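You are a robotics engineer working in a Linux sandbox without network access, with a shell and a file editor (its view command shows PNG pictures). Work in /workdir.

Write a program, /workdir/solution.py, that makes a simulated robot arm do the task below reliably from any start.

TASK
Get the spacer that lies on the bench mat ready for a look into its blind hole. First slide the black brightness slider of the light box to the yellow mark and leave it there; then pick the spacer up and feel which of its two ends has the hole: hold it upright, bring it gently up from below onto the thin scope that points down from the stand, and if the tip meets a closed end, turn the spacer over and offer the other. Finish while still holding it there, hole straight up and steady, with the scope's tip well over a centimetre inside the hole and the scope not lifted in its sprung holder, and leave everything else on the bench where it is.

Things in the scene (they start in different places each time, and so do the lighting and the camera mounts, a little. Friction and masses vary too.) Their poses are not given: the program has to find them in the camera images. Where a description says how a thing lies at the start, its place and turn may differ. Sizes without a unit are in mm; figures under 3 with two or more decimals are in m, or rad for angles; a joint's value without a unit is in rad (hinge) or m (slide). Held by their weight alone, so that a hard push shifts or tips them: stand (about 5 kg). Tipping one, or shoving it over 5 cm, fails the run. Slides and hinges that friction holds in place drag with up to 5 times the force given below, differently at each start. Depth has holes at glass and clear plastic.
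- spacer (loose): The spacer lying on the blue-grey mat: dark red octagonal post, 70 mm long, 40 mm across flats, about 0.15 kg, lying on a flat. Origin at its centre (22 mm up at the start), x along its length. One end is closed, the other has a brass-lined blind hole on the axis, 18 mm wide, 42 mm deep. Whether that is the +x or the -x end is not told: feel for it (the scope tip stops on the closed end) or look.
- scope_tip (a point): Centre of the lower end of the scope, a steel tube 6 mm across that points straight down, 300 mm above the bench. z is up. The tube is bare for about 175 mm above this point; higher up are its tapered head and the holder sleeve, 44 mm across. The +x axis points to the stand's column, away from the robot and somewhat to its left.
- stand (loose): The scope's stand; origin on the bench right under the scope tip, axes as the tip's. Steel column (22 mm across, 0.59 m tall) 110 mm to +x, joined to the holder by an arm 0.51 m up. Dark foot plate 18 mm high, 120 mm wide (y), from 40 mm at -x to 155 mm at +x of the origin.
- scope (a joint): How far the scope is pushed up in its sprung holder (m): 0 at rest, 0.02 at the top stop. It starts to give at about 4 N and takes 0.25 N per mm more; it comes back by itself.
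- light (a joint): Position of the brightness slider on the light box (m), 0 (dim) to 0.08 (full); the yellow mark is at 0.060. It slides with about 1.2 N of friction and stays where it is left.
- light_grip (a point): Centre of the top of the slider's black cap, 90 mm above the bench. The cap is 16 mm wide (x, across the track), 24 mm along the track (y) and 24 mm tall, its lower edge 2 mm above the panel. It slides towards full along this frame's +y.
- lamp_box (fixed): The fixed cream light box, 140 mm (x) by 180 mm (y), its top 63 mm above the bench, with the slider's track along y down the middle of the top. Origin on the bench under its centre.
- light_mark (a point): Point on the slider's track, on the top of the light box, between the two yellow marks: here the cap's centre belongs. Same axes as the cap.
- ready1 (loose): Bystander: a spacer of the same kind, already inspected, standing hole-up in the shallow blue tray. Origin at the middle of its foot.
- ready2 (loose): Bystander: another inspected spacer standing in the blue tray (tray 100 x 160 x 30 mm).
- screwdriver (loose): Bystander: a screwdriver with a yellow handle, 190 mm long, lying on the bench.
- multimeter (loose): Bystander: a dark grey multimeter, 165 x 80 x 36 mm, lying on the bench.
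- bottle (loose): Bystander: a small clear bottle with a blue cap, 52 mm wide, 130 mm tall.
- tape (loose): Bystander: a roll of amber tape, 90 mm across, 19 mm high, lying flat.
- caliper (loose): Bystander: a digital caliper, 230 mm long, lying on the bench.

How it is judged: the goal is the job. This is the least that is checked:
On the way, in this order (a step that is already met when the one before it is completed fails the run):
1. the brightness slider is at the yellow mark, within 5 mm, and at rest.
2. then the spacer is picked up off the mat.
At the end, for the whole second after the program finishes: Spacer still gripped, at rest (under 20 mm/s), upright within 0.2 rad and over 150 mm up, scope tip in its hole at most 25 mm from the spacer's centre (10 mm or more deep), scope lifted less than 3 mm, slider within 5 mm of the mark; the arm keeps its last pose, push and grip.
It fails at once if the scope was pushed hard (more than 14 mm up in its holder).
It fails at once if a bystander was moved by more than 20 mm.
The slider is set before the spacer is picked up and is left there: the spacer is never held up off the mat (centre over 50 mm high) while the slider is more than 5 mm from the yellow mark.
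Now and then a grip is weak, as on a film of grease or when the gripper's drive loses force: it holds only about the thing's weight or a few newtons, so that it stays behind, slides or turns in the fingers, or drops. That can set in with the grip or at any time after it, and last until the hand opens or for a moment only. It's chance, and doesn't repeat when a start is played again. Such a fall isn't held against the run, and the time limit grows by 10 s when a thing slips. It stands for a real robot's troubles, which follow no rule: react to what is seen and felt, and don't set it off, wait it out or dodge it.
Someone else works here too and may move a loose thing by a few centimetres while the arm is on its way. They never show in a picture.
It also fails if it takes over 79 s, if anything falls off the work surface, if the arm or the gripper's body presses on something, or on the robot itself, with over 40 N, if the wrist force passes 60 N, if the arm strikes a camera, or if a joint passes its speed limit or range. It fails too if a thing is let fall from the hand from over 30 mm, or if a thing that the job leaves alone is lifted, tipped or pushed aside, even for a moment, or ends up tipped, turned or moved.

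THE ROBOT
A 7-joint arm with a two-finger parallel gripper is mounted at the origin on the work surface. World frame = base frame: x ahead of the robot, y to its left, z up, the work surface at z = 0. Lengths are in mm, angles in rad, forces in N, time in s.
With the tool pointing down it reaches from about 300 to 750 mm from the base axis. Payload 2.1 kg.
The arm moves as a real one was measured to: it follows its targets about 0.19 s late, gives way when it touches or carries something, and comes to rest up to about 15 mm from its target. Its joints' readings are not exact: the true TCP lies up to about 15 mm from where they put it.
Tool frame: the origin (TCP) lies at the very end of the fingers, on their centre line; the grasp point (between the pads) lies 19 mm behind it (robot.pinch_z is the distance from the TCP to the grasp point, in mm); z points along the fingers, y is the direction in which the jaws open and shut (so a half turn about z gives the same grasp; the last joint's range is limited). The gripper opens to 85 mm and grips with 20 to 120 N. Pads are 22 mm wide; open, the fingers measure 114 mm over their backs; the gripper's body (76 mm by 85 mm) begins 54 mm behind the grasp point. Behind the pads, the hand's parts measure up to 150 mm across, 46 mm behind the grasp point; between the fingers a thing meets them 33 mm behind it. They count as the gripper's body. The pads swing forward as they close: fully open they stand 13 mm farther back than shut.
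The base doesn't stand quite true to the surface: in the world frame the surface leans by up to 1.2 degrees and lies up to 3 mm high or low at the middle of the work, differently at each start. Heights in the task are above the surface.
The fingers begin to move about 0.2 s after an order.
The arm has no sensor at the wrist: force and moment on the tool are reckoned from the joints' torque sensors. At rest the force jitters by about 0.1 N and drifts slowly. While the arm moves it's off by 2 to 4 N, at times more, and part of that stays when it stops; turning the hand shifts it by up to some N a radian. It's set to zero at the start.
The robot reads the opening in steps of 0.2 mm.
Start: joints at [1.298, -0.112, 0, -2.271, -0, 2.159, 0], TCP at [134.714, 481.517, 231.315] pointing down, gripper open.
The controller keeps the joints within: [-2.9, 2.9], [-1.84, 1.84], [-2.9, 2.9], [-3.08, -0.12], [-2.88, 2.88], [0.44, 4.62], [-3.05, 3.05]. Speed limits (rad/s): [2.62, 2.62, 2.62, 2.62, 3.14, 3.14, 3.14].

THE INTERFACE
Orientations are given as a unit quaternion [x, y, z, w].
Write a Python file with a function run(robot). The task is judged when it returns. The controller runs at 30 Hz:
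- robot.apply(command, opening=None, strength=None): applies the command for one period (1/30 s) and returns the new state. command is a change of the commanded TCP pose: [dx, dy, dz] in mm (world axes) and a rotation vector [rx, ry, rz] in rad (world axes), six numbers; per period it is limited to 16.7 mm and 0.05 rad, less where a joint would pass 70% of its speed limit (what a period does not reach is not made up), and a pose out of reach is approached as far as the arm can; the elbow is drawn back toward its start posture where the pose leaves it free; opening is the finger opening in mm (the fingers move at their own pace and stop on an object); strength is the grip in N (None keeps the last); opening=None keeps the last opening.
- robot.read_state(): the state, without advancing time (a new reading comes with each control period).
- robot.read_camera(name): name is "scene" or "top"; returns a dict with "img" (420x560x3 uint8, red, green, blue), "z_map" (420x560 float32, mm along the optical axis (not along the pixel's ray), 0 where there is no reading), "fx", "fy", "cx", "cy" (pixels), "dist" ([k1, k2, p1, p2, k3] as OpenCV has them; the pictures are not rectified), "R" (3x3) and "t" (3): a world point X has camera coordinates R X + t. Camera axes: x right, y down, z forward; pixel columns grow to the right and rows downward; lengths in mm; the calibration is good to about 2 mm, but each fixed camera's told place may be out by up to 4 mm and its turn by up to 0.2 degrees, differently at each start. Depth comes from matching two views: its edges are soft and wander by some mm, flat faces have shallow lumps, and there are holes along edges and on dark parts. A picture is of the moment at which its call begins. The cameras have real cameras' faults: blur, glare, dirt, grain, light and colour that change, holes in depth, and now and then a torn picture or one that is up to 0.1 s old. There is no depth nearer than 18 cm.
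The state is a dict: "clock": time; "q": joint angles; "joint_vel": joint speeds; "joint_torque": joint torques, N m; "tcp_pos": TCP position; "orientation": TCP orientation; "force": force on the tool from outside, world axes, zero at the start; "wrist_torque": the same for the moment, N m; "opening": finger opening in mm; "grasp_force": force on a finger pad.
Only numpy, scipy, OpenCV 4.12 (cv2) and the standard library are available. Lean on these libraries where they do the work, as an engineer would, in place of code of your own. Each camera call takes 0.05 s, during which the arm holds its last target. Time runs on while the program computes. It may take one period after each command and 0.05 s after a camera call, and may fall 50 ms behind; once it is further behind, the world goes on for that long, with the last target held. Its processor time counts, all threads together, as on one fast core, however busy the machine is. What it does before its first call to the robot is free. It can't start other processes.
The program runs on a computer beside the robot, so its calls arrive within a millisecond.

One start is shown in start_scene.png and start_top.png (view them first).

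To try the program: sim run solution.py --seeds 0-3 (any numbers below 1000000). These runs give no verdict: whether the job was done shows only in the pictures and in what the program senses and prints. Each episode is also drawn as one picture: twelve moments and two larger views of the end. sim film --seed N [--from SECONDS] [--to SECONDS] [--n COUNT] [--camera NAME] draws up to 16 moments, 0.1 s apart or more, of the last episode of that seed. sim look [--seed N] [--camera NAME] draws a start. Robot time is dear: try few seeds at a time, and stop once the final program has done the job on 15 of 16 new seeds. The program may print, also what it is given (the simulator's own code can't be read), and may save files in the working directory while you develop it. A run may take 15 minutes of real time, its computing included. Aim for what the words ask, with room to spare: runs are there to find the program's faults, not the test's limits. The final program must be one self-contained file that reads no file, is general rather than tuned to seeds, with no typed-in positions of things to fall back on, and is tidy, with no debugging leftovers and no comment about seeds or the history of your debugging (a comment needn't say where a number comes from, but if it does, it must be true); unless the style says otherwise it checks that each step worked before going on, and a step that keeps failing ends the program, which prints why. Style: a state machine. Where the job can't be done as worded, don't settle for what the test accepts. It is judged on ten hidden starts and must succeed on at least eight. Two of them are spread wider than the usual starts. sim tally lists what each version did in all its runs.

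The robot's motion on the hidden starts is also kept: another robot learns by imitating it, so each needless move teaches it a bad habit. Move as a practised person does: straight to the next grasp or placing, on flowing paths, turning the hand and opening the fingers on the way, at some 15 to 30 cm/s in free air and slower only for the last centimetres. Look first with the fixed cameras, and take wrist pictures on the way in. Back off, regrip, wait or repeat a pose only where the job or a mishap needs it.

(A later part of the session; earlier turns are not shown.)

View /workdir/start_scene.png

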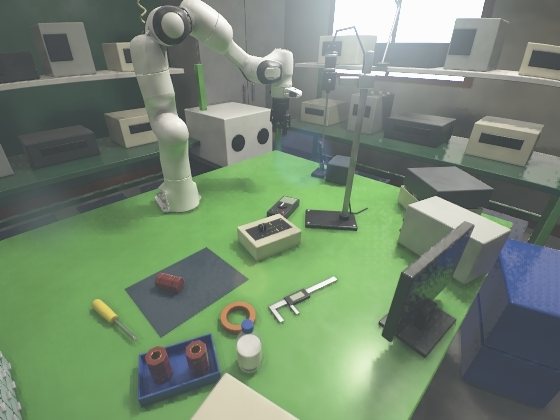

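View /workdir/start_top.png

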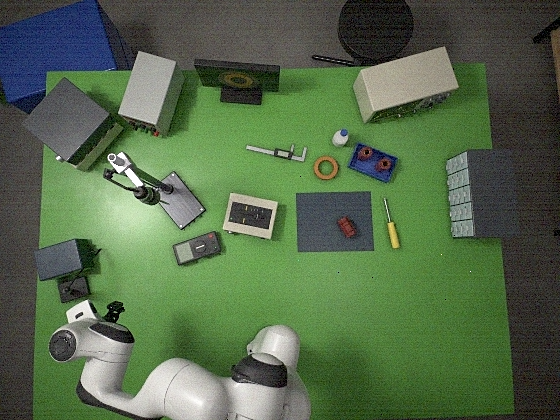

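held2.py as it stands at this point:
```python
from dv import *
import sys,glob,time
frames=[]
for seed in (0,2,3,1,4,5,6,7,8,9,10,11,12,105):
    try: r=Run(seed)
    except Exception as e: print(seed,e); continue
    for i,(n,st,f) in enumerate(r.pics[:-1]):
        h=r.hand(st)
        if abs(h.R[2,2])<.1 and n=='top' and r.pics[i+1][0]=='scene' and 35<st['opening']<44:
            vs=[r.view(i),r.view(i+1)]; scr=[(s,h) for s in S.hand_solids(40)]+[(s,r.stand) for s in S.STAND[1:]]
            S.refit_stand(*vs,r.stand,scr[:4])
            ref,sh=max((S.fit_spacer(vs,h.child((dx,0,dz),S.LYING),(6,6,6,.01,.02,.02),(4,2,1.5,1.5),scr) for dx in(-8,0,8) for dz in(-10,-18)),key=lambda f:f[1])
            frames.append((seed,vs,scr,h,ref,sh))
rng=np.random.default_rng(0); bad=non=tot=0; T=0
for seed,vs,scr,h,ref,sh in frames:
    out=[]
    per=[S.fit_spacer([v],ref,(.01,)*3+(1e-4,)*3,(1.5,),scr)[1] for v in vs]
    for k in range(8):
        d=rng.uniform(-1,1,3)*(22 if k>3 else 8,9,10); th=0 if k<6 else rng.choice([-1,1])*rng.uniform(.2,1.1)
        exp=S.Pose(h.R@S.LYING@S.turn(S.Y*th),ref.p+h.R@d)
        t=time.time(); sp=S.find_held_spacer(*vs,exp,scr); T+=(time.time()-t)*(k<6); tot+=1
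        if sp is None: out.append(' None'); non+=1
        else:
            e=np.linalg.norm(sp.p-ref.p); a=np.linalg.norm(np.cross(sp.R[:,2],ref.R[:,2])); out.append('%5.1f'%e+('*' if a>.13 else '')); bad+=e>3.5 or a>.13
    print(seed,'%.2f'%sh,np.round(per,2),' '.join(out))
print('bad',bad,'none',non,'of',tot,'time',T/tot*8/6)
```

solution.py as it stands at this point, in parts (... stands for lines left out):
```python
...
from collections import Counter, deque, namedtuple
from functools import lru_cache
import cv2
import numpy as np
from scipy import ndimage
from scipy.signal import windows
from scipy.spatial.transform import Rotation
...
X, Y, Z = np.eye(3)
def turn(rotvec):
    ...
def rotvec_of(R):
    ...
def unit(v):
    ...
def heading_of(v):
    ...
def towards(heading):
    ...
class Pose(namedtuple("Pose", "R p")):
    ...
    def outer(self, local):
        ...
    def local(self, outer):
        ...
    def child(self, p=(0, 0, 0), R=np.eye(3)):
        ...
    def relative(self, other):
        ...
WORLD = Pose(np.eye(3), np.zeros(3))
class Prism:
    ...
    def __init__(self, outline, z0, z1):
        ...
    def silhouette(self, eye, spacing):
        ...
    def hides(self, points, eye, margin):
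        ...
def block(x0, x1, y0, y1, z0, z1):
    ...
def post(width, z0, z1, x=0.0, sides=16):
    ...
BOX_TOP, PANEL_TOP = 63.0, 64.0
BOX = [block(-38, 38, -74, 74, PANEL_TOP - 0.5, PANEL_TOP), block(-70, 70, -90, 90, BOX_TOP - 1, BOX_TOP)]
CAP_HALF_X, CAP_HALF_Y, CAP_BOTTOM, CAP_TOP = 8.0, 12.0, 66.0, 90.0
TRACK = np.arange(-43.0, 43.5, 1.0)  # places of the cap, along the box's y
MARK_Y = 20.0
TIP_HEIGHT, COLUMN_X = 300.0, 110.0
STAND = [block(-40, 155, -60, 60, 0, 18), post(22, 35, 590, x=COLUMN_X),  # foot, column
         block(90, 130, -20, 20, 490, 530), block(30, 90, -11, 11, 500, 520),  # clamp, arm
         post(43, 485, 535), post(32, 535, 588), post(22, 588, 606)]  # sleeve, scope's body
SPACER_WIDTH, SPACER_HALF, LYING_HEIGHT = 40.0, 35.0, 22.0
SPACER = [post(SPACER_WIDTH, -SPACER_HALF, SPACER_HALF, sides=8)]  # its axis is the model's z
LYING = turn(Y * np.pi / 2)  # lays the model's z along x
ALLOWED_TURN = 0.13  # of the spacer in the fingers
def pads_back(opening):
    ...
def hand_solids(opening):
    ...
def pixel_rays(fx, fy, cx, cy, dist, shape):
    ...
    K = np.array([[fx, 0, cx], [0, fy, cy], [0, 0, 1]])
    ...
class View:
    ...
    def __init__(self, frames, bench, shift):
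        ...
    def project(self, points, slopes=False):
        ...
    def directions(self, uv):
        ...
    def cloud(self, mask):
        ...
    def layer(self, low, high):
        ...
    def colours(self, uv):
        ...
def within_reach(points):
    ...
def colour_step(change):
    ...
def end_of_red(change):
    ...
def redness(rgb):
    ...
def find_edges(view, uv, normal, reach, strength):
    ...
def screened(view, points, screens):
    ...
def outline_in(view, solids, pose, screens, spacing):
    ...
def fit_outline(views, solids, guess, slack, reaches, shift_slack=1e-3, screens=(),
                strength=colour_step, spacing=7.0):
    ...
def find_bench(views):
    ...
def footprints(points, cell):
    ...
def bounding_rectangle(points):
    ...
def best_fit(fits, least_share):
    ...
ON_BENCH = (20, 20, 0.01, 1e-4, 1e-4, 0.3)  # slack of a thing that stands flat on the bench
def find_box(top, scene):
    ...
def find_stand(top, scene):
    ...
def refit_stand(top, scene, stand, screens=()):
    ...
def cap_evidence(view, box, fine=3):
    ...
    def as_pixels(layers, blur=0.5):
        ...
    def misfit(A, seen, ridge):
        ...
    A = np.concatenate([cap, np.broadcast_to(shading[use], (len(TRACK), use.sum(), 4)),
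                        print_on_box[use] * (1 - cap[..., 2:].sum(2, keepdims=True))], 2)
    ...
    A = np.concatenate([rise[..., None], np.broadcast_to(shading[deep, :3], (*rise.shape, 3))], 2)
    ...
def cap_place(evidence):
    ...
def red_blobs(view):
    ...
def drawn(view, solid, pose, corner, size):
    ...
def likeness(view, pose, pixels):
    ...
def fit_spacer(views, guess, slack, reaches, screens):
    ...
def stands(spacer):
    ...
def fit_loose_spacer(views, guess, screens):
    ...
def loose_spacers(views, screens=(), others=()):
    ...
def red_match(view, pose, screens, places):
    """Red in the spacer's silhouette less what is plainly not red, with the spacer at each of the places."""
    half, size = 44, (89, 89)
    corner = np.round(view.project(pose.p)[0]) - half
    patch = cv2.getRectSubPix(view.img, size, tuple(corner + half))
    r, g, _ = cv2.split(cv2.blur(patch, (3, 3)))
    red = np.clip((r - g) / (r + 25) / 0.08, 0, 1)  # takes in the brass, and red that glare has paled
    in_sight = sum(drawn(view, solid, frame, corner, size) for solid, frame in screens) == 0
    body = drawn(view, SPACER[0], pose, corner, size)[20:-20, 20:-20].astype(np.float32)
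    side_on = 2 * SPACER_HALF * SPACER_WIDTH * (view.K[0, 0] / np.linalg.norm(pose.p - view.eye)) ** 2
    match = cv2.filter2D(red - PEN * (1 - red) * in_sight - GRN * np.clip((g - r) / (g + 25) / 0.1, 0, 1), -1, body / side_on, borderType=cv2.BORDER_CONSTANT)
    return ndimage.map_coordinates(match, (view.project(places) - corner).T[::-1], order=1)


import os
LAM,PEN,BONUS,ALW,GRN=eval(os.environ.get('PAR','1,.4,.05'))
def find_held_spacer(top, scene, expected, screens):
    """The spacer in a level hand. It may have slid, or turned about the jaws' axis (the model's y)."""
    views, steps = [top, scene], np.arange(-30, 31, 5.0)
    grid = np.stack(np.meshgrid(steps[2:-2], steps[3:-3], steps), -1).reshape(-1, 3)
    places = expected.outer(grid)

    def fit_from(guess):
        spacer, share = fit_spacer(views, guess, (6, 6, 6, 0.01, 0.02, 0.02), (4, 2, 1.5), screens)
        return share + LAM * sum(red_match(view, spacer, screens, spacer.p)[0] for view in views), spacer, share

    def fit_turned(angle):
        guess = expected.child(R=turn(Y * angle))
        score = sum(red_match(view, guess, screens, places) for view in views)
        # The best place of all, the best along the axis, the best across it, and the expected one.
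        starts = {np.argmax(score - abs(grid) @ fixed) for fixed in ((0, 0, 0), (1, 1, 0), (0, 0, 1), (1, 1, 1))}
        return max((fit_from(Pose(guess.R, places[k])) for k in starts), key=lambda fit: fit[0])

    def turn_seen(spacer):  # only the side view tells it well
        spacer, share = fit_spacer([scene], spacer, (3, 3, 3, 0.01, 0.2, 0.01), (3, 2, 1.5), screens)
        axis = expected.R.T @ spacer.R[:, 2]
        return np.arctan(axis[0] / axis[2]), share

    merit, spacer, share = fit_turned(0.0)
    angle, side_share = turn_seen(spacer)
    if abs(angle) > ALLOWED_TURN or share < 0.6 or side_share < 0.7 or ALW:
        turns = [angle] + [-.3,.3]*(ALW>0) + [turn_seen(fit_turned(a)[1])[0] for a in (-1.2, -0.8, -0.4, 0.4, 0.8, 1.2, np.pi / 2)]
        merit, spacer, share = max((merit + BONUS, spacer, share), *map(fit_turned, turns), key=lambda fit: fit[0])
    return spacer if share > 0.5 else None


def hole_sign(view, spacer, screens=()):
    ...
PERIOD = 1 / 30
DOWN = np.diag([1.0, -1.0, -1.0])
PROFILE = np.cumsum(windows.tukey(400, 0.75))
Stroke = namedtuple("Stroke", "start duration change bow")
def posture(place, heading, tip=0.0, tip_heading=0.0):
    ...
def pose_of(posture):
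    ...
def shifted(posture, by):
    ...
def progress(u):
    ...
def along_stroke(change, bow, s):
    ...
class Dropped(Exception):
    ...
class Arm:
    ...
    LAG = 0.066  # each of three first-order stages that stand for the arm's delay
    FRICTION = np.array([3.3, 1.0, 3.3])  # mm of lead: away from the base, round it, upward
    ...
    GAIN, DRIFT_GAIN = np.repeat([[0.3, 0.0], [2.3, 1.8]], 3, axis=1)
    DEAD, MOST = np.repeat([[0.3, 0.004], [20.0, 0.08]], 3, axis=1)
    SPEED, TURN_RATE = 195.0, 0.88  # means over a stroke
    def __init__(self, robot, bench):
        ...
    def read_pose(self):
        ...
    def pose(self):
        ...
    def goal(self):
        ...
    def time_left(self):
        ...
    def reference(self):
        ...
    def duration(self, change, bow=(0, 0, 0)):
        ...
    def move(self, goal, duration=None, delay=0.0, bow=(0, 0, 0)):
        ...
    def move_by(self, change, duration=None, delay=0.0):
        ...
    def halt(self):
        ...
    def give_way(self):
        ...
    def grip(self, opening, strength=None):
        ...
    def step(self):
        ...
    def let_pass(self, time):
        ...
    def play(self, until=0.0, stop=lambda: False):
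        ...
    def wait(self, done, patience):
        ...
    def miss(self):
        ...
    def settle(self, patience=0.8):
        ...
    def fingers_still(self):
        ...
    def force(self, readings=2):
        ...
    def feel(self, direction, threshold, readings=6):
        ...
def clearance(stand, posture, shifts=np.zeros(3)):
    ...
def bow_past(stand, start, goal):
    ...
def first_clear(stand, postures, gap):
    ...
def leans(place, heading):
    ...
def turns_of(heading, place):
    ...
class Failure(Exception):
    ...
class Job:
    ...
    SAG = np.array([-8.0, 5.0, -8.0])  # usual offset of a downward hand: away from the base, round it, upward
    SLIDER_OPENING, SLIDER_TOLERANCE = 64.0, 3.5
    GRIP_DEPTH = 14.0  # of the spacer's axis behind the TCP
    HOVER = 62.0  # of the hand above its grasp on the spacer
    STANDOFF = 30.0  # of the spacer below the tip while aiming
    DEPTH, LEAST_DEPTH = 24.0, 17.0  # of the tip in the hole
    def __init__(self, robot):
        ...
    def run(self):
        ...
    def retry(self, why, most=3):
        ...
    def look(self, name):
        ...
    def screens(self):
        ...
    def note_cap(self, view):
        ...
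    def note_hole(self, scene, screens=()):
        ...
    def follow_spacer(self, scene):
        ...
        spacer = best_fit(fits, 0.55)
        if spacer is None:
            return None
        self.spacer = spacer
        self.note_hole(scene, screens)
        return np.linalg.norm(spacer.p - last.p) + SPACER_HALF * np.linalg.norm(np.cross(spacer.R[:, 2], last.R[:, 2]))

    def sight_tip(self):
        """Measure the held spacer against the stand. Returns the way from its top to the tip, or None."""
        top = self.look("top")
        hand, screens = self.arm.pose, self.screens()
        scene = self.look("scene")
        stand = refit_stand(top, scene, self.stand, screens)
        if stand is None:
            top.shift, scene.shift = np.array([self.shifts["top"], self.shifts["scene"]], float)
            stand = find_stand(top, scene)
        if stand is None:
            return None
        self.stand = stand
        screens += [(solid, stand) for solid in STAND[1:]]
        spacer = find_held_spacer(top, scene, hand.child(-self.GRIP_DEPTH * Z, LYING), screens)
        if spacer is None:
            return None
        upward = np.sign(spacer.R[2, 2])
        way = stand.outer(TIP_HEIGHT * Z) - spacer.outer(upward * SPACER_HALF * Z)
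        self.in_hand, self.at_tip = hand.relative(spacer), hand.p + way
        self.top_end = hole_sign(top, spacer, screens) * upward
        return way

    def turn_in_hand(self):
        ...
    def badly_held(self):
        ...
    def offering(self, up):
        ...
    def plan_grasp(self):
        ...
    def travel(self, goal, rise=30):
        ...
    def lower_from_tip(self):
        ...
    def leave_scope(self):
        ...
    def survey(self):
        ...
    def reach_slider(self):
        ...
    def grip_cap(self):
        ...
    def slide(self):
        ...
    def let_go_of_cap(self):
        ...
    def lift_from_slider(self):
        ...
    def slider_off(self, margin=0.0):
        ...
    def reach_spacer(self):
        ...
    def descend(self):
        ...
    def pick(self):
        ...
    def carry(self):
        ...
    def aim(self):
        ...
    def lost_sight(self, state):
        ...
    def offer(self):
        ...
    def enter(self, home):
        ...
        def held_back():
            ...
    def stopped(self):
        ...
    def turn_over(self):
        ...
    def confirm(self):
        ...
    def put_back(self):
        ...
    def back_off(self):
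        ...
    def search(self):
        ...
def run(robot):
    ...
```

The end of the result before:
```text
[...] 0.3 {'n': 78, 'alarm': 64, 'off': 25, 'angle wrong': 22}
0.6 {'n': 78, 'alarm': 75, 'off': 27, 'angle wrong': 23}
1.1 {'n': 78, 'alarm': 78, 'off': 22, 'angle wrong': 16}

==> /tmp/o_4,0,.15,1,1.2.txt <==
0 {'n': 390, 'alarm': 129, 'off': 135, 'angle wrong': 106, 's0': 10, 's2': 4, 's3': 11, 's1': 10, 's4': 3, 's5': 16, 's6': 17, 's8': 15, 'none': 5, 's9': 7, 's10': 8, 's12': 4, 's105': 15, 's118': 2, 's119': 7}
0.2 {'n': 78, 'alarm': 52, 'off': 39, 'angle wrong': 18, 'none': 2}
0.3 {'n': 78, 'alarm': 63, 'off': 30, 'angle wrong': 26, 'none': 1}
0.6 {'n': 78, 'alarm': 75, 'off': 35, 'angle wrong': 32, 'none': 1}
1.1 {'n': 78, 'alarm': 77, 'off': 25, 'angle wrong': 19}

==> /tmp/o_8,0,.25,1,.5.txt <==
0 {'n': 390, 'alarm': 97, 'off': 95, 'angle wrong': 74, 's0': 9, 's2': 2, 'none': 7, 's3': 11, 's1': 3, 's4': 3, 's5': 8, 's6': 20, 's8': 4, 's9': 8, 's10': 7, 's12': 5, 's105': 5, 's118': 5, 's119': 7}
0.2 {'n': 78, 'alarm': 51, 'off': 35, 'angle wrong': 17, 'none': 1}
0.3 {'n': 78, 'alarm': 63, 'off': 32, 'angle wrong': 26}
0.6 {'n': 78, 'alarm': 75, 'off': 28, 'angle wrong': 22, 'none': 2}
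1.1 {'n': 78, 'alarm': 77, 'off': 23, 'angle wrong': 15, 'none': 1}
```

```bash
cd /workdir && python3 - <<'P'
s=open('solution.py').read()
s=s.replace("import os\nLAM,PEN,BONUS,ALW,GRN=eval(os.environ.get('PAR','1,.4,.05'))\n","")
s=s.replace(" or ALW:",":").replace("[angle] + [-.3,.3]*(ALW>0) + ","[angle] + ")
s=s.replace("red - PEN * (1 - red) * in_sight - GRN * np.clip((g - r) / (g + 25) / 0.1, 0, 1),","red - 0.1 * (1 - red) * in_sight,")
s=s.replace("share + LAM * sum","share + 4 * sum").replace("merit + BONUS","merit + 0.15")
s=s.replace("    def fit_from(guess):\n","    def fit_from(guess):  # merit, pose, share of the outline found\n")
s=s.replace('''    def sight_tip(self):
        """Measure the held spacer against the stand. Returns the way from its top to the tip, or None."""
''','''    def sight_tip(self):
        """The way from the held spacer's top to the tip, or None. A bad hold is only believed if seen twice."""
        way = self.measure_held()
        if way is not None and self.badly_held():
            self.arm.step()
            way = self.measure_held()
        return way

    def measure_held(self):
''')
open('solution.py','w').write(s)
P
grep -nE "LAM|PEN\b|BONUS|ALW|GRN|import os" solution.py; awk 'length>120' solution.py; python3 -m pyflakes solution.py; sed -n '/^def red_match/,/^def hole_sign/p' solution.py; python3 held3.py 3; python3 held2.py | tail -1
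```

```text
def red_match(view, pose, screens, places):
    """Red in the spacer's silhouette less what is plainly not red, with the spacer at each of the places."""
    half, size = 44, (89, 89)
    corner = np.round(view.project(pose.p)[0]) - half
    patch = cv2.getRectSubPix(view.img, size, tuple(corner + half))
    r, g, _ = cv2.split(cv2.blur(patch, (3, 3)))
    red = np.clip((r - g) / (r + 25) / 0.08, 0, 1)  # takes in the brass, and red that glare has paled
    in_sight = sum(drawn(view, solid, frame, corner, size) for solid, frame in screens) == 0
    body = drawn(view, SPACER[0], pose, corner, size)[20:-20, 20:-20].astype(np.float32)
    side_on = 2 * SPACER_HALF * SPACER_WIDTH * (view.K[0, 0] / np.linalg.norm(pose.p - view.eye)) ** 2
    match = cv2.filter2D(red - 0.1 * (1 - red) * in_sight, -1, body / side_on, borderType=cv2.BORDER_CONSTANT)
    return ndimage.map_coordinates(match, (view.project(places) - corner).T[::-1], order=1)


def find_held_spacer(top, scene, expected, screens):
    """The spacer in a level hand. It may have slid, or turned about the jaws' axis (the model's y)."""
    views, steps = [top, scene], np.arange(-30, 31, 5.0)
    grid = np.stack(np.meshgrid(steps[2:-2], steps[3:-3], steps), -1).reshape(-1, 3)
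    places = expected.outer(grid)

    def fit_from(guess):  # merit, pose, share of the outline found
        spacer, share = fit_spacer(views, guess, (6, 6, 6, 0.01, 0.02, 0.02), (4, 2, 1.5), screens)
        return share + 4 * sum(red_match(view, spacer, screens, spacer.p)[0] for view in views), spacer, share

    def fit_turned(angle):
        guess = expected.child(R=turn(Y * angle))
        score = sum(red_match(view, guess, screens, places) for view in views)
        # The best place of all, the best along the axis, the best across it, and the expected one.
        starts = {np.argmax(score - abs(grid) @ fixed) for fixed in ((0, 0, 0), (1, 1, 0), (0, 0, 1), (1, 1, 1))}
        return max((fit_from(Pose(guess.R, places[k])) for k in starts), key=lambda fit: fit[0])

    def turn_seen(spacer):  # only the side view tells it well
        spacer, share = fit_spacer([scene], spacer, (3, 3, 3, 0.01, 0.2, 0.01), (3, 2, 1.5), screens)
        axis = expected.R.T @ spacer.R[:, 2]
        return np.arctan(axis[0] / axis[2]), share

    merit, spacer, share = fit_turned(0.0)
    angle, side_share = turn_seen(spacer)
    if abs(angle) > ALLOWED_TURN or share < 0.6 or side_share < 0.7:
        turns = [angle] + [turn_seen(fit_turned(a)[1])[0] for a in (-1.2, -0.8, -0.4, 0.4, 0.8, 1.2, np.pi / 2)]
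        merit, spacer, share = max((merit + 0.15, spacer, share), *map(fit_turned, turns), key=lambda fit: fit[0])
    return spacer if share > 0.5 else None


def hole_sign(view, spacer, screens=()):
0 {'n': 390, 'alarm': 3, 'off': 6, 'angle wrong': 2, 's5': 1, 's9': 2}
0.2 {'n': 78, 'alarm': 33, 'off': 42, 'angle wrong': 22}
0.3 {'n': 78, 'alarm': 47, 'off': 38, 'angle wrong': 37}
0.6 {'n': 78, 'alarm': 72, 'off': 19, 'angle wrong': 18}
1.1 {'n': 78, 'alarm': 67, 'off': 22, 'angle wrong': 19}
bad 17 none 1 of 280 time 0.03256223996480306
```

```bash
cd /workdir && python3 held2.py | awk '{print}' | grep -E '\*|None|[ ][3-9]\.[0-9]|[1-9][0-9]\.[0-9]'
```

```text
0 0.85 [0.92 0.78]   1.1   0.5   0.5   0.6   0.7   0.6   6.1*   5.4*
3 0.82 [0.58 0.98]   0.4   0.5   0.3   0.3   0.7   0.3   5.4*   6.8*
3 0.78 [0.52 0.94]   0.3   0.2   0.0   0.1   0.2   0.3   0.5  None
1 0.69 [0.59 0.79]   0.7   0.6   0.7   1.5   0.8   0.8   8.7*   1.3
1 0.76 [0.59 0.97]   0.3   0.7   0.5   0.6   0.4   0.2   4.6*   2.5
4 0.79 [0.56 1.  ]   0.3   0.4   0.2   0.2   0.3   0.4   1.1   5.8*
5 0.72 [0.55 0.86]   1.6   0.6   0.6   0.6   0.4   0.5  17.3*   8.6*
5 0.78 [0.61 0.94]   0.5   0.5   0.8   0.3   0.3   0.5   4.3*   1.4
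6 0.86 [0.88 0.81]   0.2   0.2   0.1   0.2   0.2   0.2   9.1*  11.1*
6 0.85 [0.84 0.82]   0.4   0.5   0.7   0.6   0.9   0.5  16.8*  17.2*
10 0.81 [0.69 0.89]   0.1   0.2   0.1   0.4   0.4   0.1   4.9*   0.9
10 0.77 [0.65 0.89]   0.5   0.9   0.8   0.7   1.4   0.7   0.7   6.9*
11 0.91 [0.84 0.97]   0.4   0.3   0.4   0.3   0.3   0.3   3.7*   1.0
```

```bash
cd /workdir && sim run solution.py --seeds 200-207 | tee data/f3.txt | grep -vE "s  (survey|reach_slider|grip_cap|slide|reach_spacer|descend|pick|carry|aim|offer|confirm)$|drawn|printed"
```

```text
seed 200: ran (19.59 s, 0.16 s of it while the program computed)
  peaks (forces smoothed over 0.04 s; joint_speed as a share of its limit): {'wrist_N': 11.92, 'joint_speed': 0.6}
    done: the tip is 22 mm deep in the hole and 1.7 mm off its axis; the slider is +1.0 mm from the mark
seed 201: ran (18.32 s, 0.12 s of it while the program computed)
  peaks (forces smoothed over 0.04 s; joint_speed as a share of its limit): {'wrist_N': 13.1, 'joint_speed': 0.46}
    done: the tip is 23 mm deep in the hole and 2.0 mm off its axis; the slider is -0.1 mm from the mark
seed 202: ran (19.67 s, 0.13 s of it while the program computed)
  peaks (forces smoothed over 0.04 s; joint_speed as a share of its limit): {'wrist_N': 11.2, 'joint_speed': 0.36}
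    done: the tip is 25 mm deep in the hole and 2.9 mm off its axis; the slider is +1.0 mm from the mark
seed 203: ran (26.89 s, 0.23 s of it while the program computed)
  peaks (forces smoothed over 0.04 s; joint_speed as a share of its limit): {'wrist_N': 11.16, 'joint_speed': 0.37}; upsets: ['spacer was moved 23 mm at 9.7 s']
             the spacer was not found
             the spacer was not found
             the spacer was lost from sight
     10.9 s  search
             the spacer or the slider is out of sight
     11.6 s  search
             the spacer was lost from sight
     15.9 s  search
             the spacer or the slider is out of sight
     16.6 s  search
             the spacer was lost from sight
     20.2 s  search
             the spacer or the slider is out of sight
     20.9 s  search
    stopped: the spacer was lost from sight, 4 times
seed 204: ran (18.93 s, 0.1 s of it while the program computed)
  peaks (forces smoothed over 0.04 s; joint_speed as a share of its limit): {'wrist_N': 11.35, 'joint_speed': 0.55}
    done: the tip is 21 mm deep in the hole and 2.3 mm off its axis; the slider is +1.0 mm from the mark
seed 205: ran (19.31 s, 0.17 s of it while the program computed)
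  peaks (forces smoothed over 0.04 s; joint_speed as a share of its limit): {'wrist_N': 11.0, 'joint_speed': 0.41}; upsets: ['spacer was moved 21 mm at 4.0 s']
    done: the tip is 22 mm deep in the hole and 2.0 mm off its axis; the slider is +1.0 mm from the mark
seed 206: ran (34.27 s, 0.12 s of it while the program computed)
  peaks (forces smoothed over 0.04 s; joint_speed as a share of its limit): {'wrist_N': 14.64, 'joint_speed': 0.5}; upsets: ['spacer was moved 22 mm at 8.2 s']
             the slider is not at the mark
             the slider could not be seen
     15.3 s  search
             the slider is not at the mark
             the slider is not at the mark
    stopped: the slider is not at the mark, 4 times
seed 207: ran (20.73 s, 0.13 s of it while the program computed)
  peaks (forces smoothed over 0.04 s; joint_speed as a share of its limit): {'wrist_N': 6.75, 'joint_speed': 0.31}; upsets: ['spacer was moved 16 mm at 9.1 s']
    done: the tip is 21 mm deep in the hole and 1.3 mm off its axis; the slider is +0.9 mm from the mark
8 run
```

```bash
cd /workdir && cp pics/film_*_203.png pics/keep203.png; cp pics/film_*_206.png pics/keep206.png; grep -A45 "seed 206: ran" data/f3.txt | head -50; cat > inj2.py <<'P'


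_retry=Job.retry
def retry(self,why,most=3):
    print('   cap',self.cap)
    return _retry(self,why,most if 'not found' in why else 1)
Job.retry=retry
_rs=Job.slide
def slide(self):
    print('   slide from',self.cap,self.box.local(self.arm.pose.p)); r=_rs(self); print('   to',self.box.local(self.arm.pose.p)); return r
Job.slide=slide
P
bash goj.sh 203,206
```

View /workdir/pics/keep206.png

View /workdir/pics/keep203.png

```text
seed 206: ran (34.27 s, 0.12 s of it while the program computed)
  peaks (forces smoothed over 0.04 s; joint_speed as a share of its limit): {'wrist_N': 14.64, 'joint_speed': 0.5}; upsets: ['spacer was moved 22 mm at 8.2 s']
  printed:
      0.0 s  survey
      0.4 s  reach_slider
      4.5 s  grip_cap
      5.5 s  slide
      7.2 s  reach_spacer
             the slider is not at the mark
      8.6 s  reach_slider
     11.2 s  grip_cap
     12.1 s  slide
     14.1 s  reach_spacer
             the slider could not be seen
     15.3 s  search
     16.2 s  reach_slider
     18.9 s  grip_cap
     19.9 s  slide
     21.9 s  reach_spacer
             the slider is not at the mark
     22.6 s  reach_slider
     24.3 s  grip_cap
     25.3 s  slide
     27.2 s  reach_spacer
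             the slider is not at the mark
     27.8 s  reach_slider
     29.4 s  grip_cap
     30.4 s  slide
     32.4 s  reach_spacer
    stopped: the slider is not at the mark, 4 times
seed 207: ran (20.73 s, 0.13 s of it while the program computed)
  peaks (forces smoothed over 0.04 s; joint_speed as a share of its limit): {'wrist_N': 6.75, 'joint_speed': 0.31}; upsets: ['spacer was moved 16 mm at 9.1 s']
  printed:
      0.0 s  survey
      0.4 s  reach_slider
      5.0 s  grip_cap
      5.9 s  slide
      7.6 s  reach_spacer
     10.0 s  descend
     11.4 s  pick
     12.1 s  carry
     12.1 s  aim
     16.5 s  offer
     19.3 s  confirm
    done: the tip is 21 mm deep in the hole and 1.3 mm off its axis; the slider is +0.9 mm from the mark
seed 200 drawn, picture: /workdir/pics/film_60_200.png
seed 203: ran (2.78 s, 0.28 s of it while the program computed)
  peaks (forces smoothed over 0.04 s; joint_speed as a share of its limit): {'wrist_N': 0.04, 'joint_speed': 0.0}
  printed:
      0.0 s  survey
       cap -14.917663849970287
             the spacer was not found
      0.4 s  survey
       cap -14.629086707484495
             the spacer was not found
      0.7 s  survey
       cap -14.66257982848262
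             the spacer was not found
      1.1 s  survey
       cap -14.894210919296068
    stopped: the spacer was not found, 4 times
    rec 544665
seed 206: ran (15.18 s, 0.08 s of it while the program computed)
  peaks (forces smoothed over 0.04 s; joint_speed as a share of its limit): {'wrist_N': 14.63, 'joint_speed': 0.49}; upsets: ['spacer was moved 22 mm at 13.5 s']
  printed:
      0.0 s  survey
      0.4 s  reach_slider
      4.5 s  grip_cap
      5.4 s  slide
       slide from -19.250603098237818 [-1.68092287e-14 -2.15271185e+01  7.22919903e+01]
       to [ 1.28889091 16.59831596 76.78741222]
      7.2 s  reach_spacer
       cap 33.89720441425842
             the slider is not at the mark
      7.8 s  reach_slider
      9.6 s  grip_cap
     10.6 s  slide
       slide from 33.866119516393205 [6.79721453e-15 3.28708185e+01 7.30237508e+01]
       to [ 0.70267057 18.76711511 78.23127258]
     12.5 s  reach_spacer
       cap 6.332919840647883
    stopped: the slider is not at the mark, 2 times
    rec 557356
seed 206 drawn, picture: /workdir/pics/film_62_206.png
2 run
```

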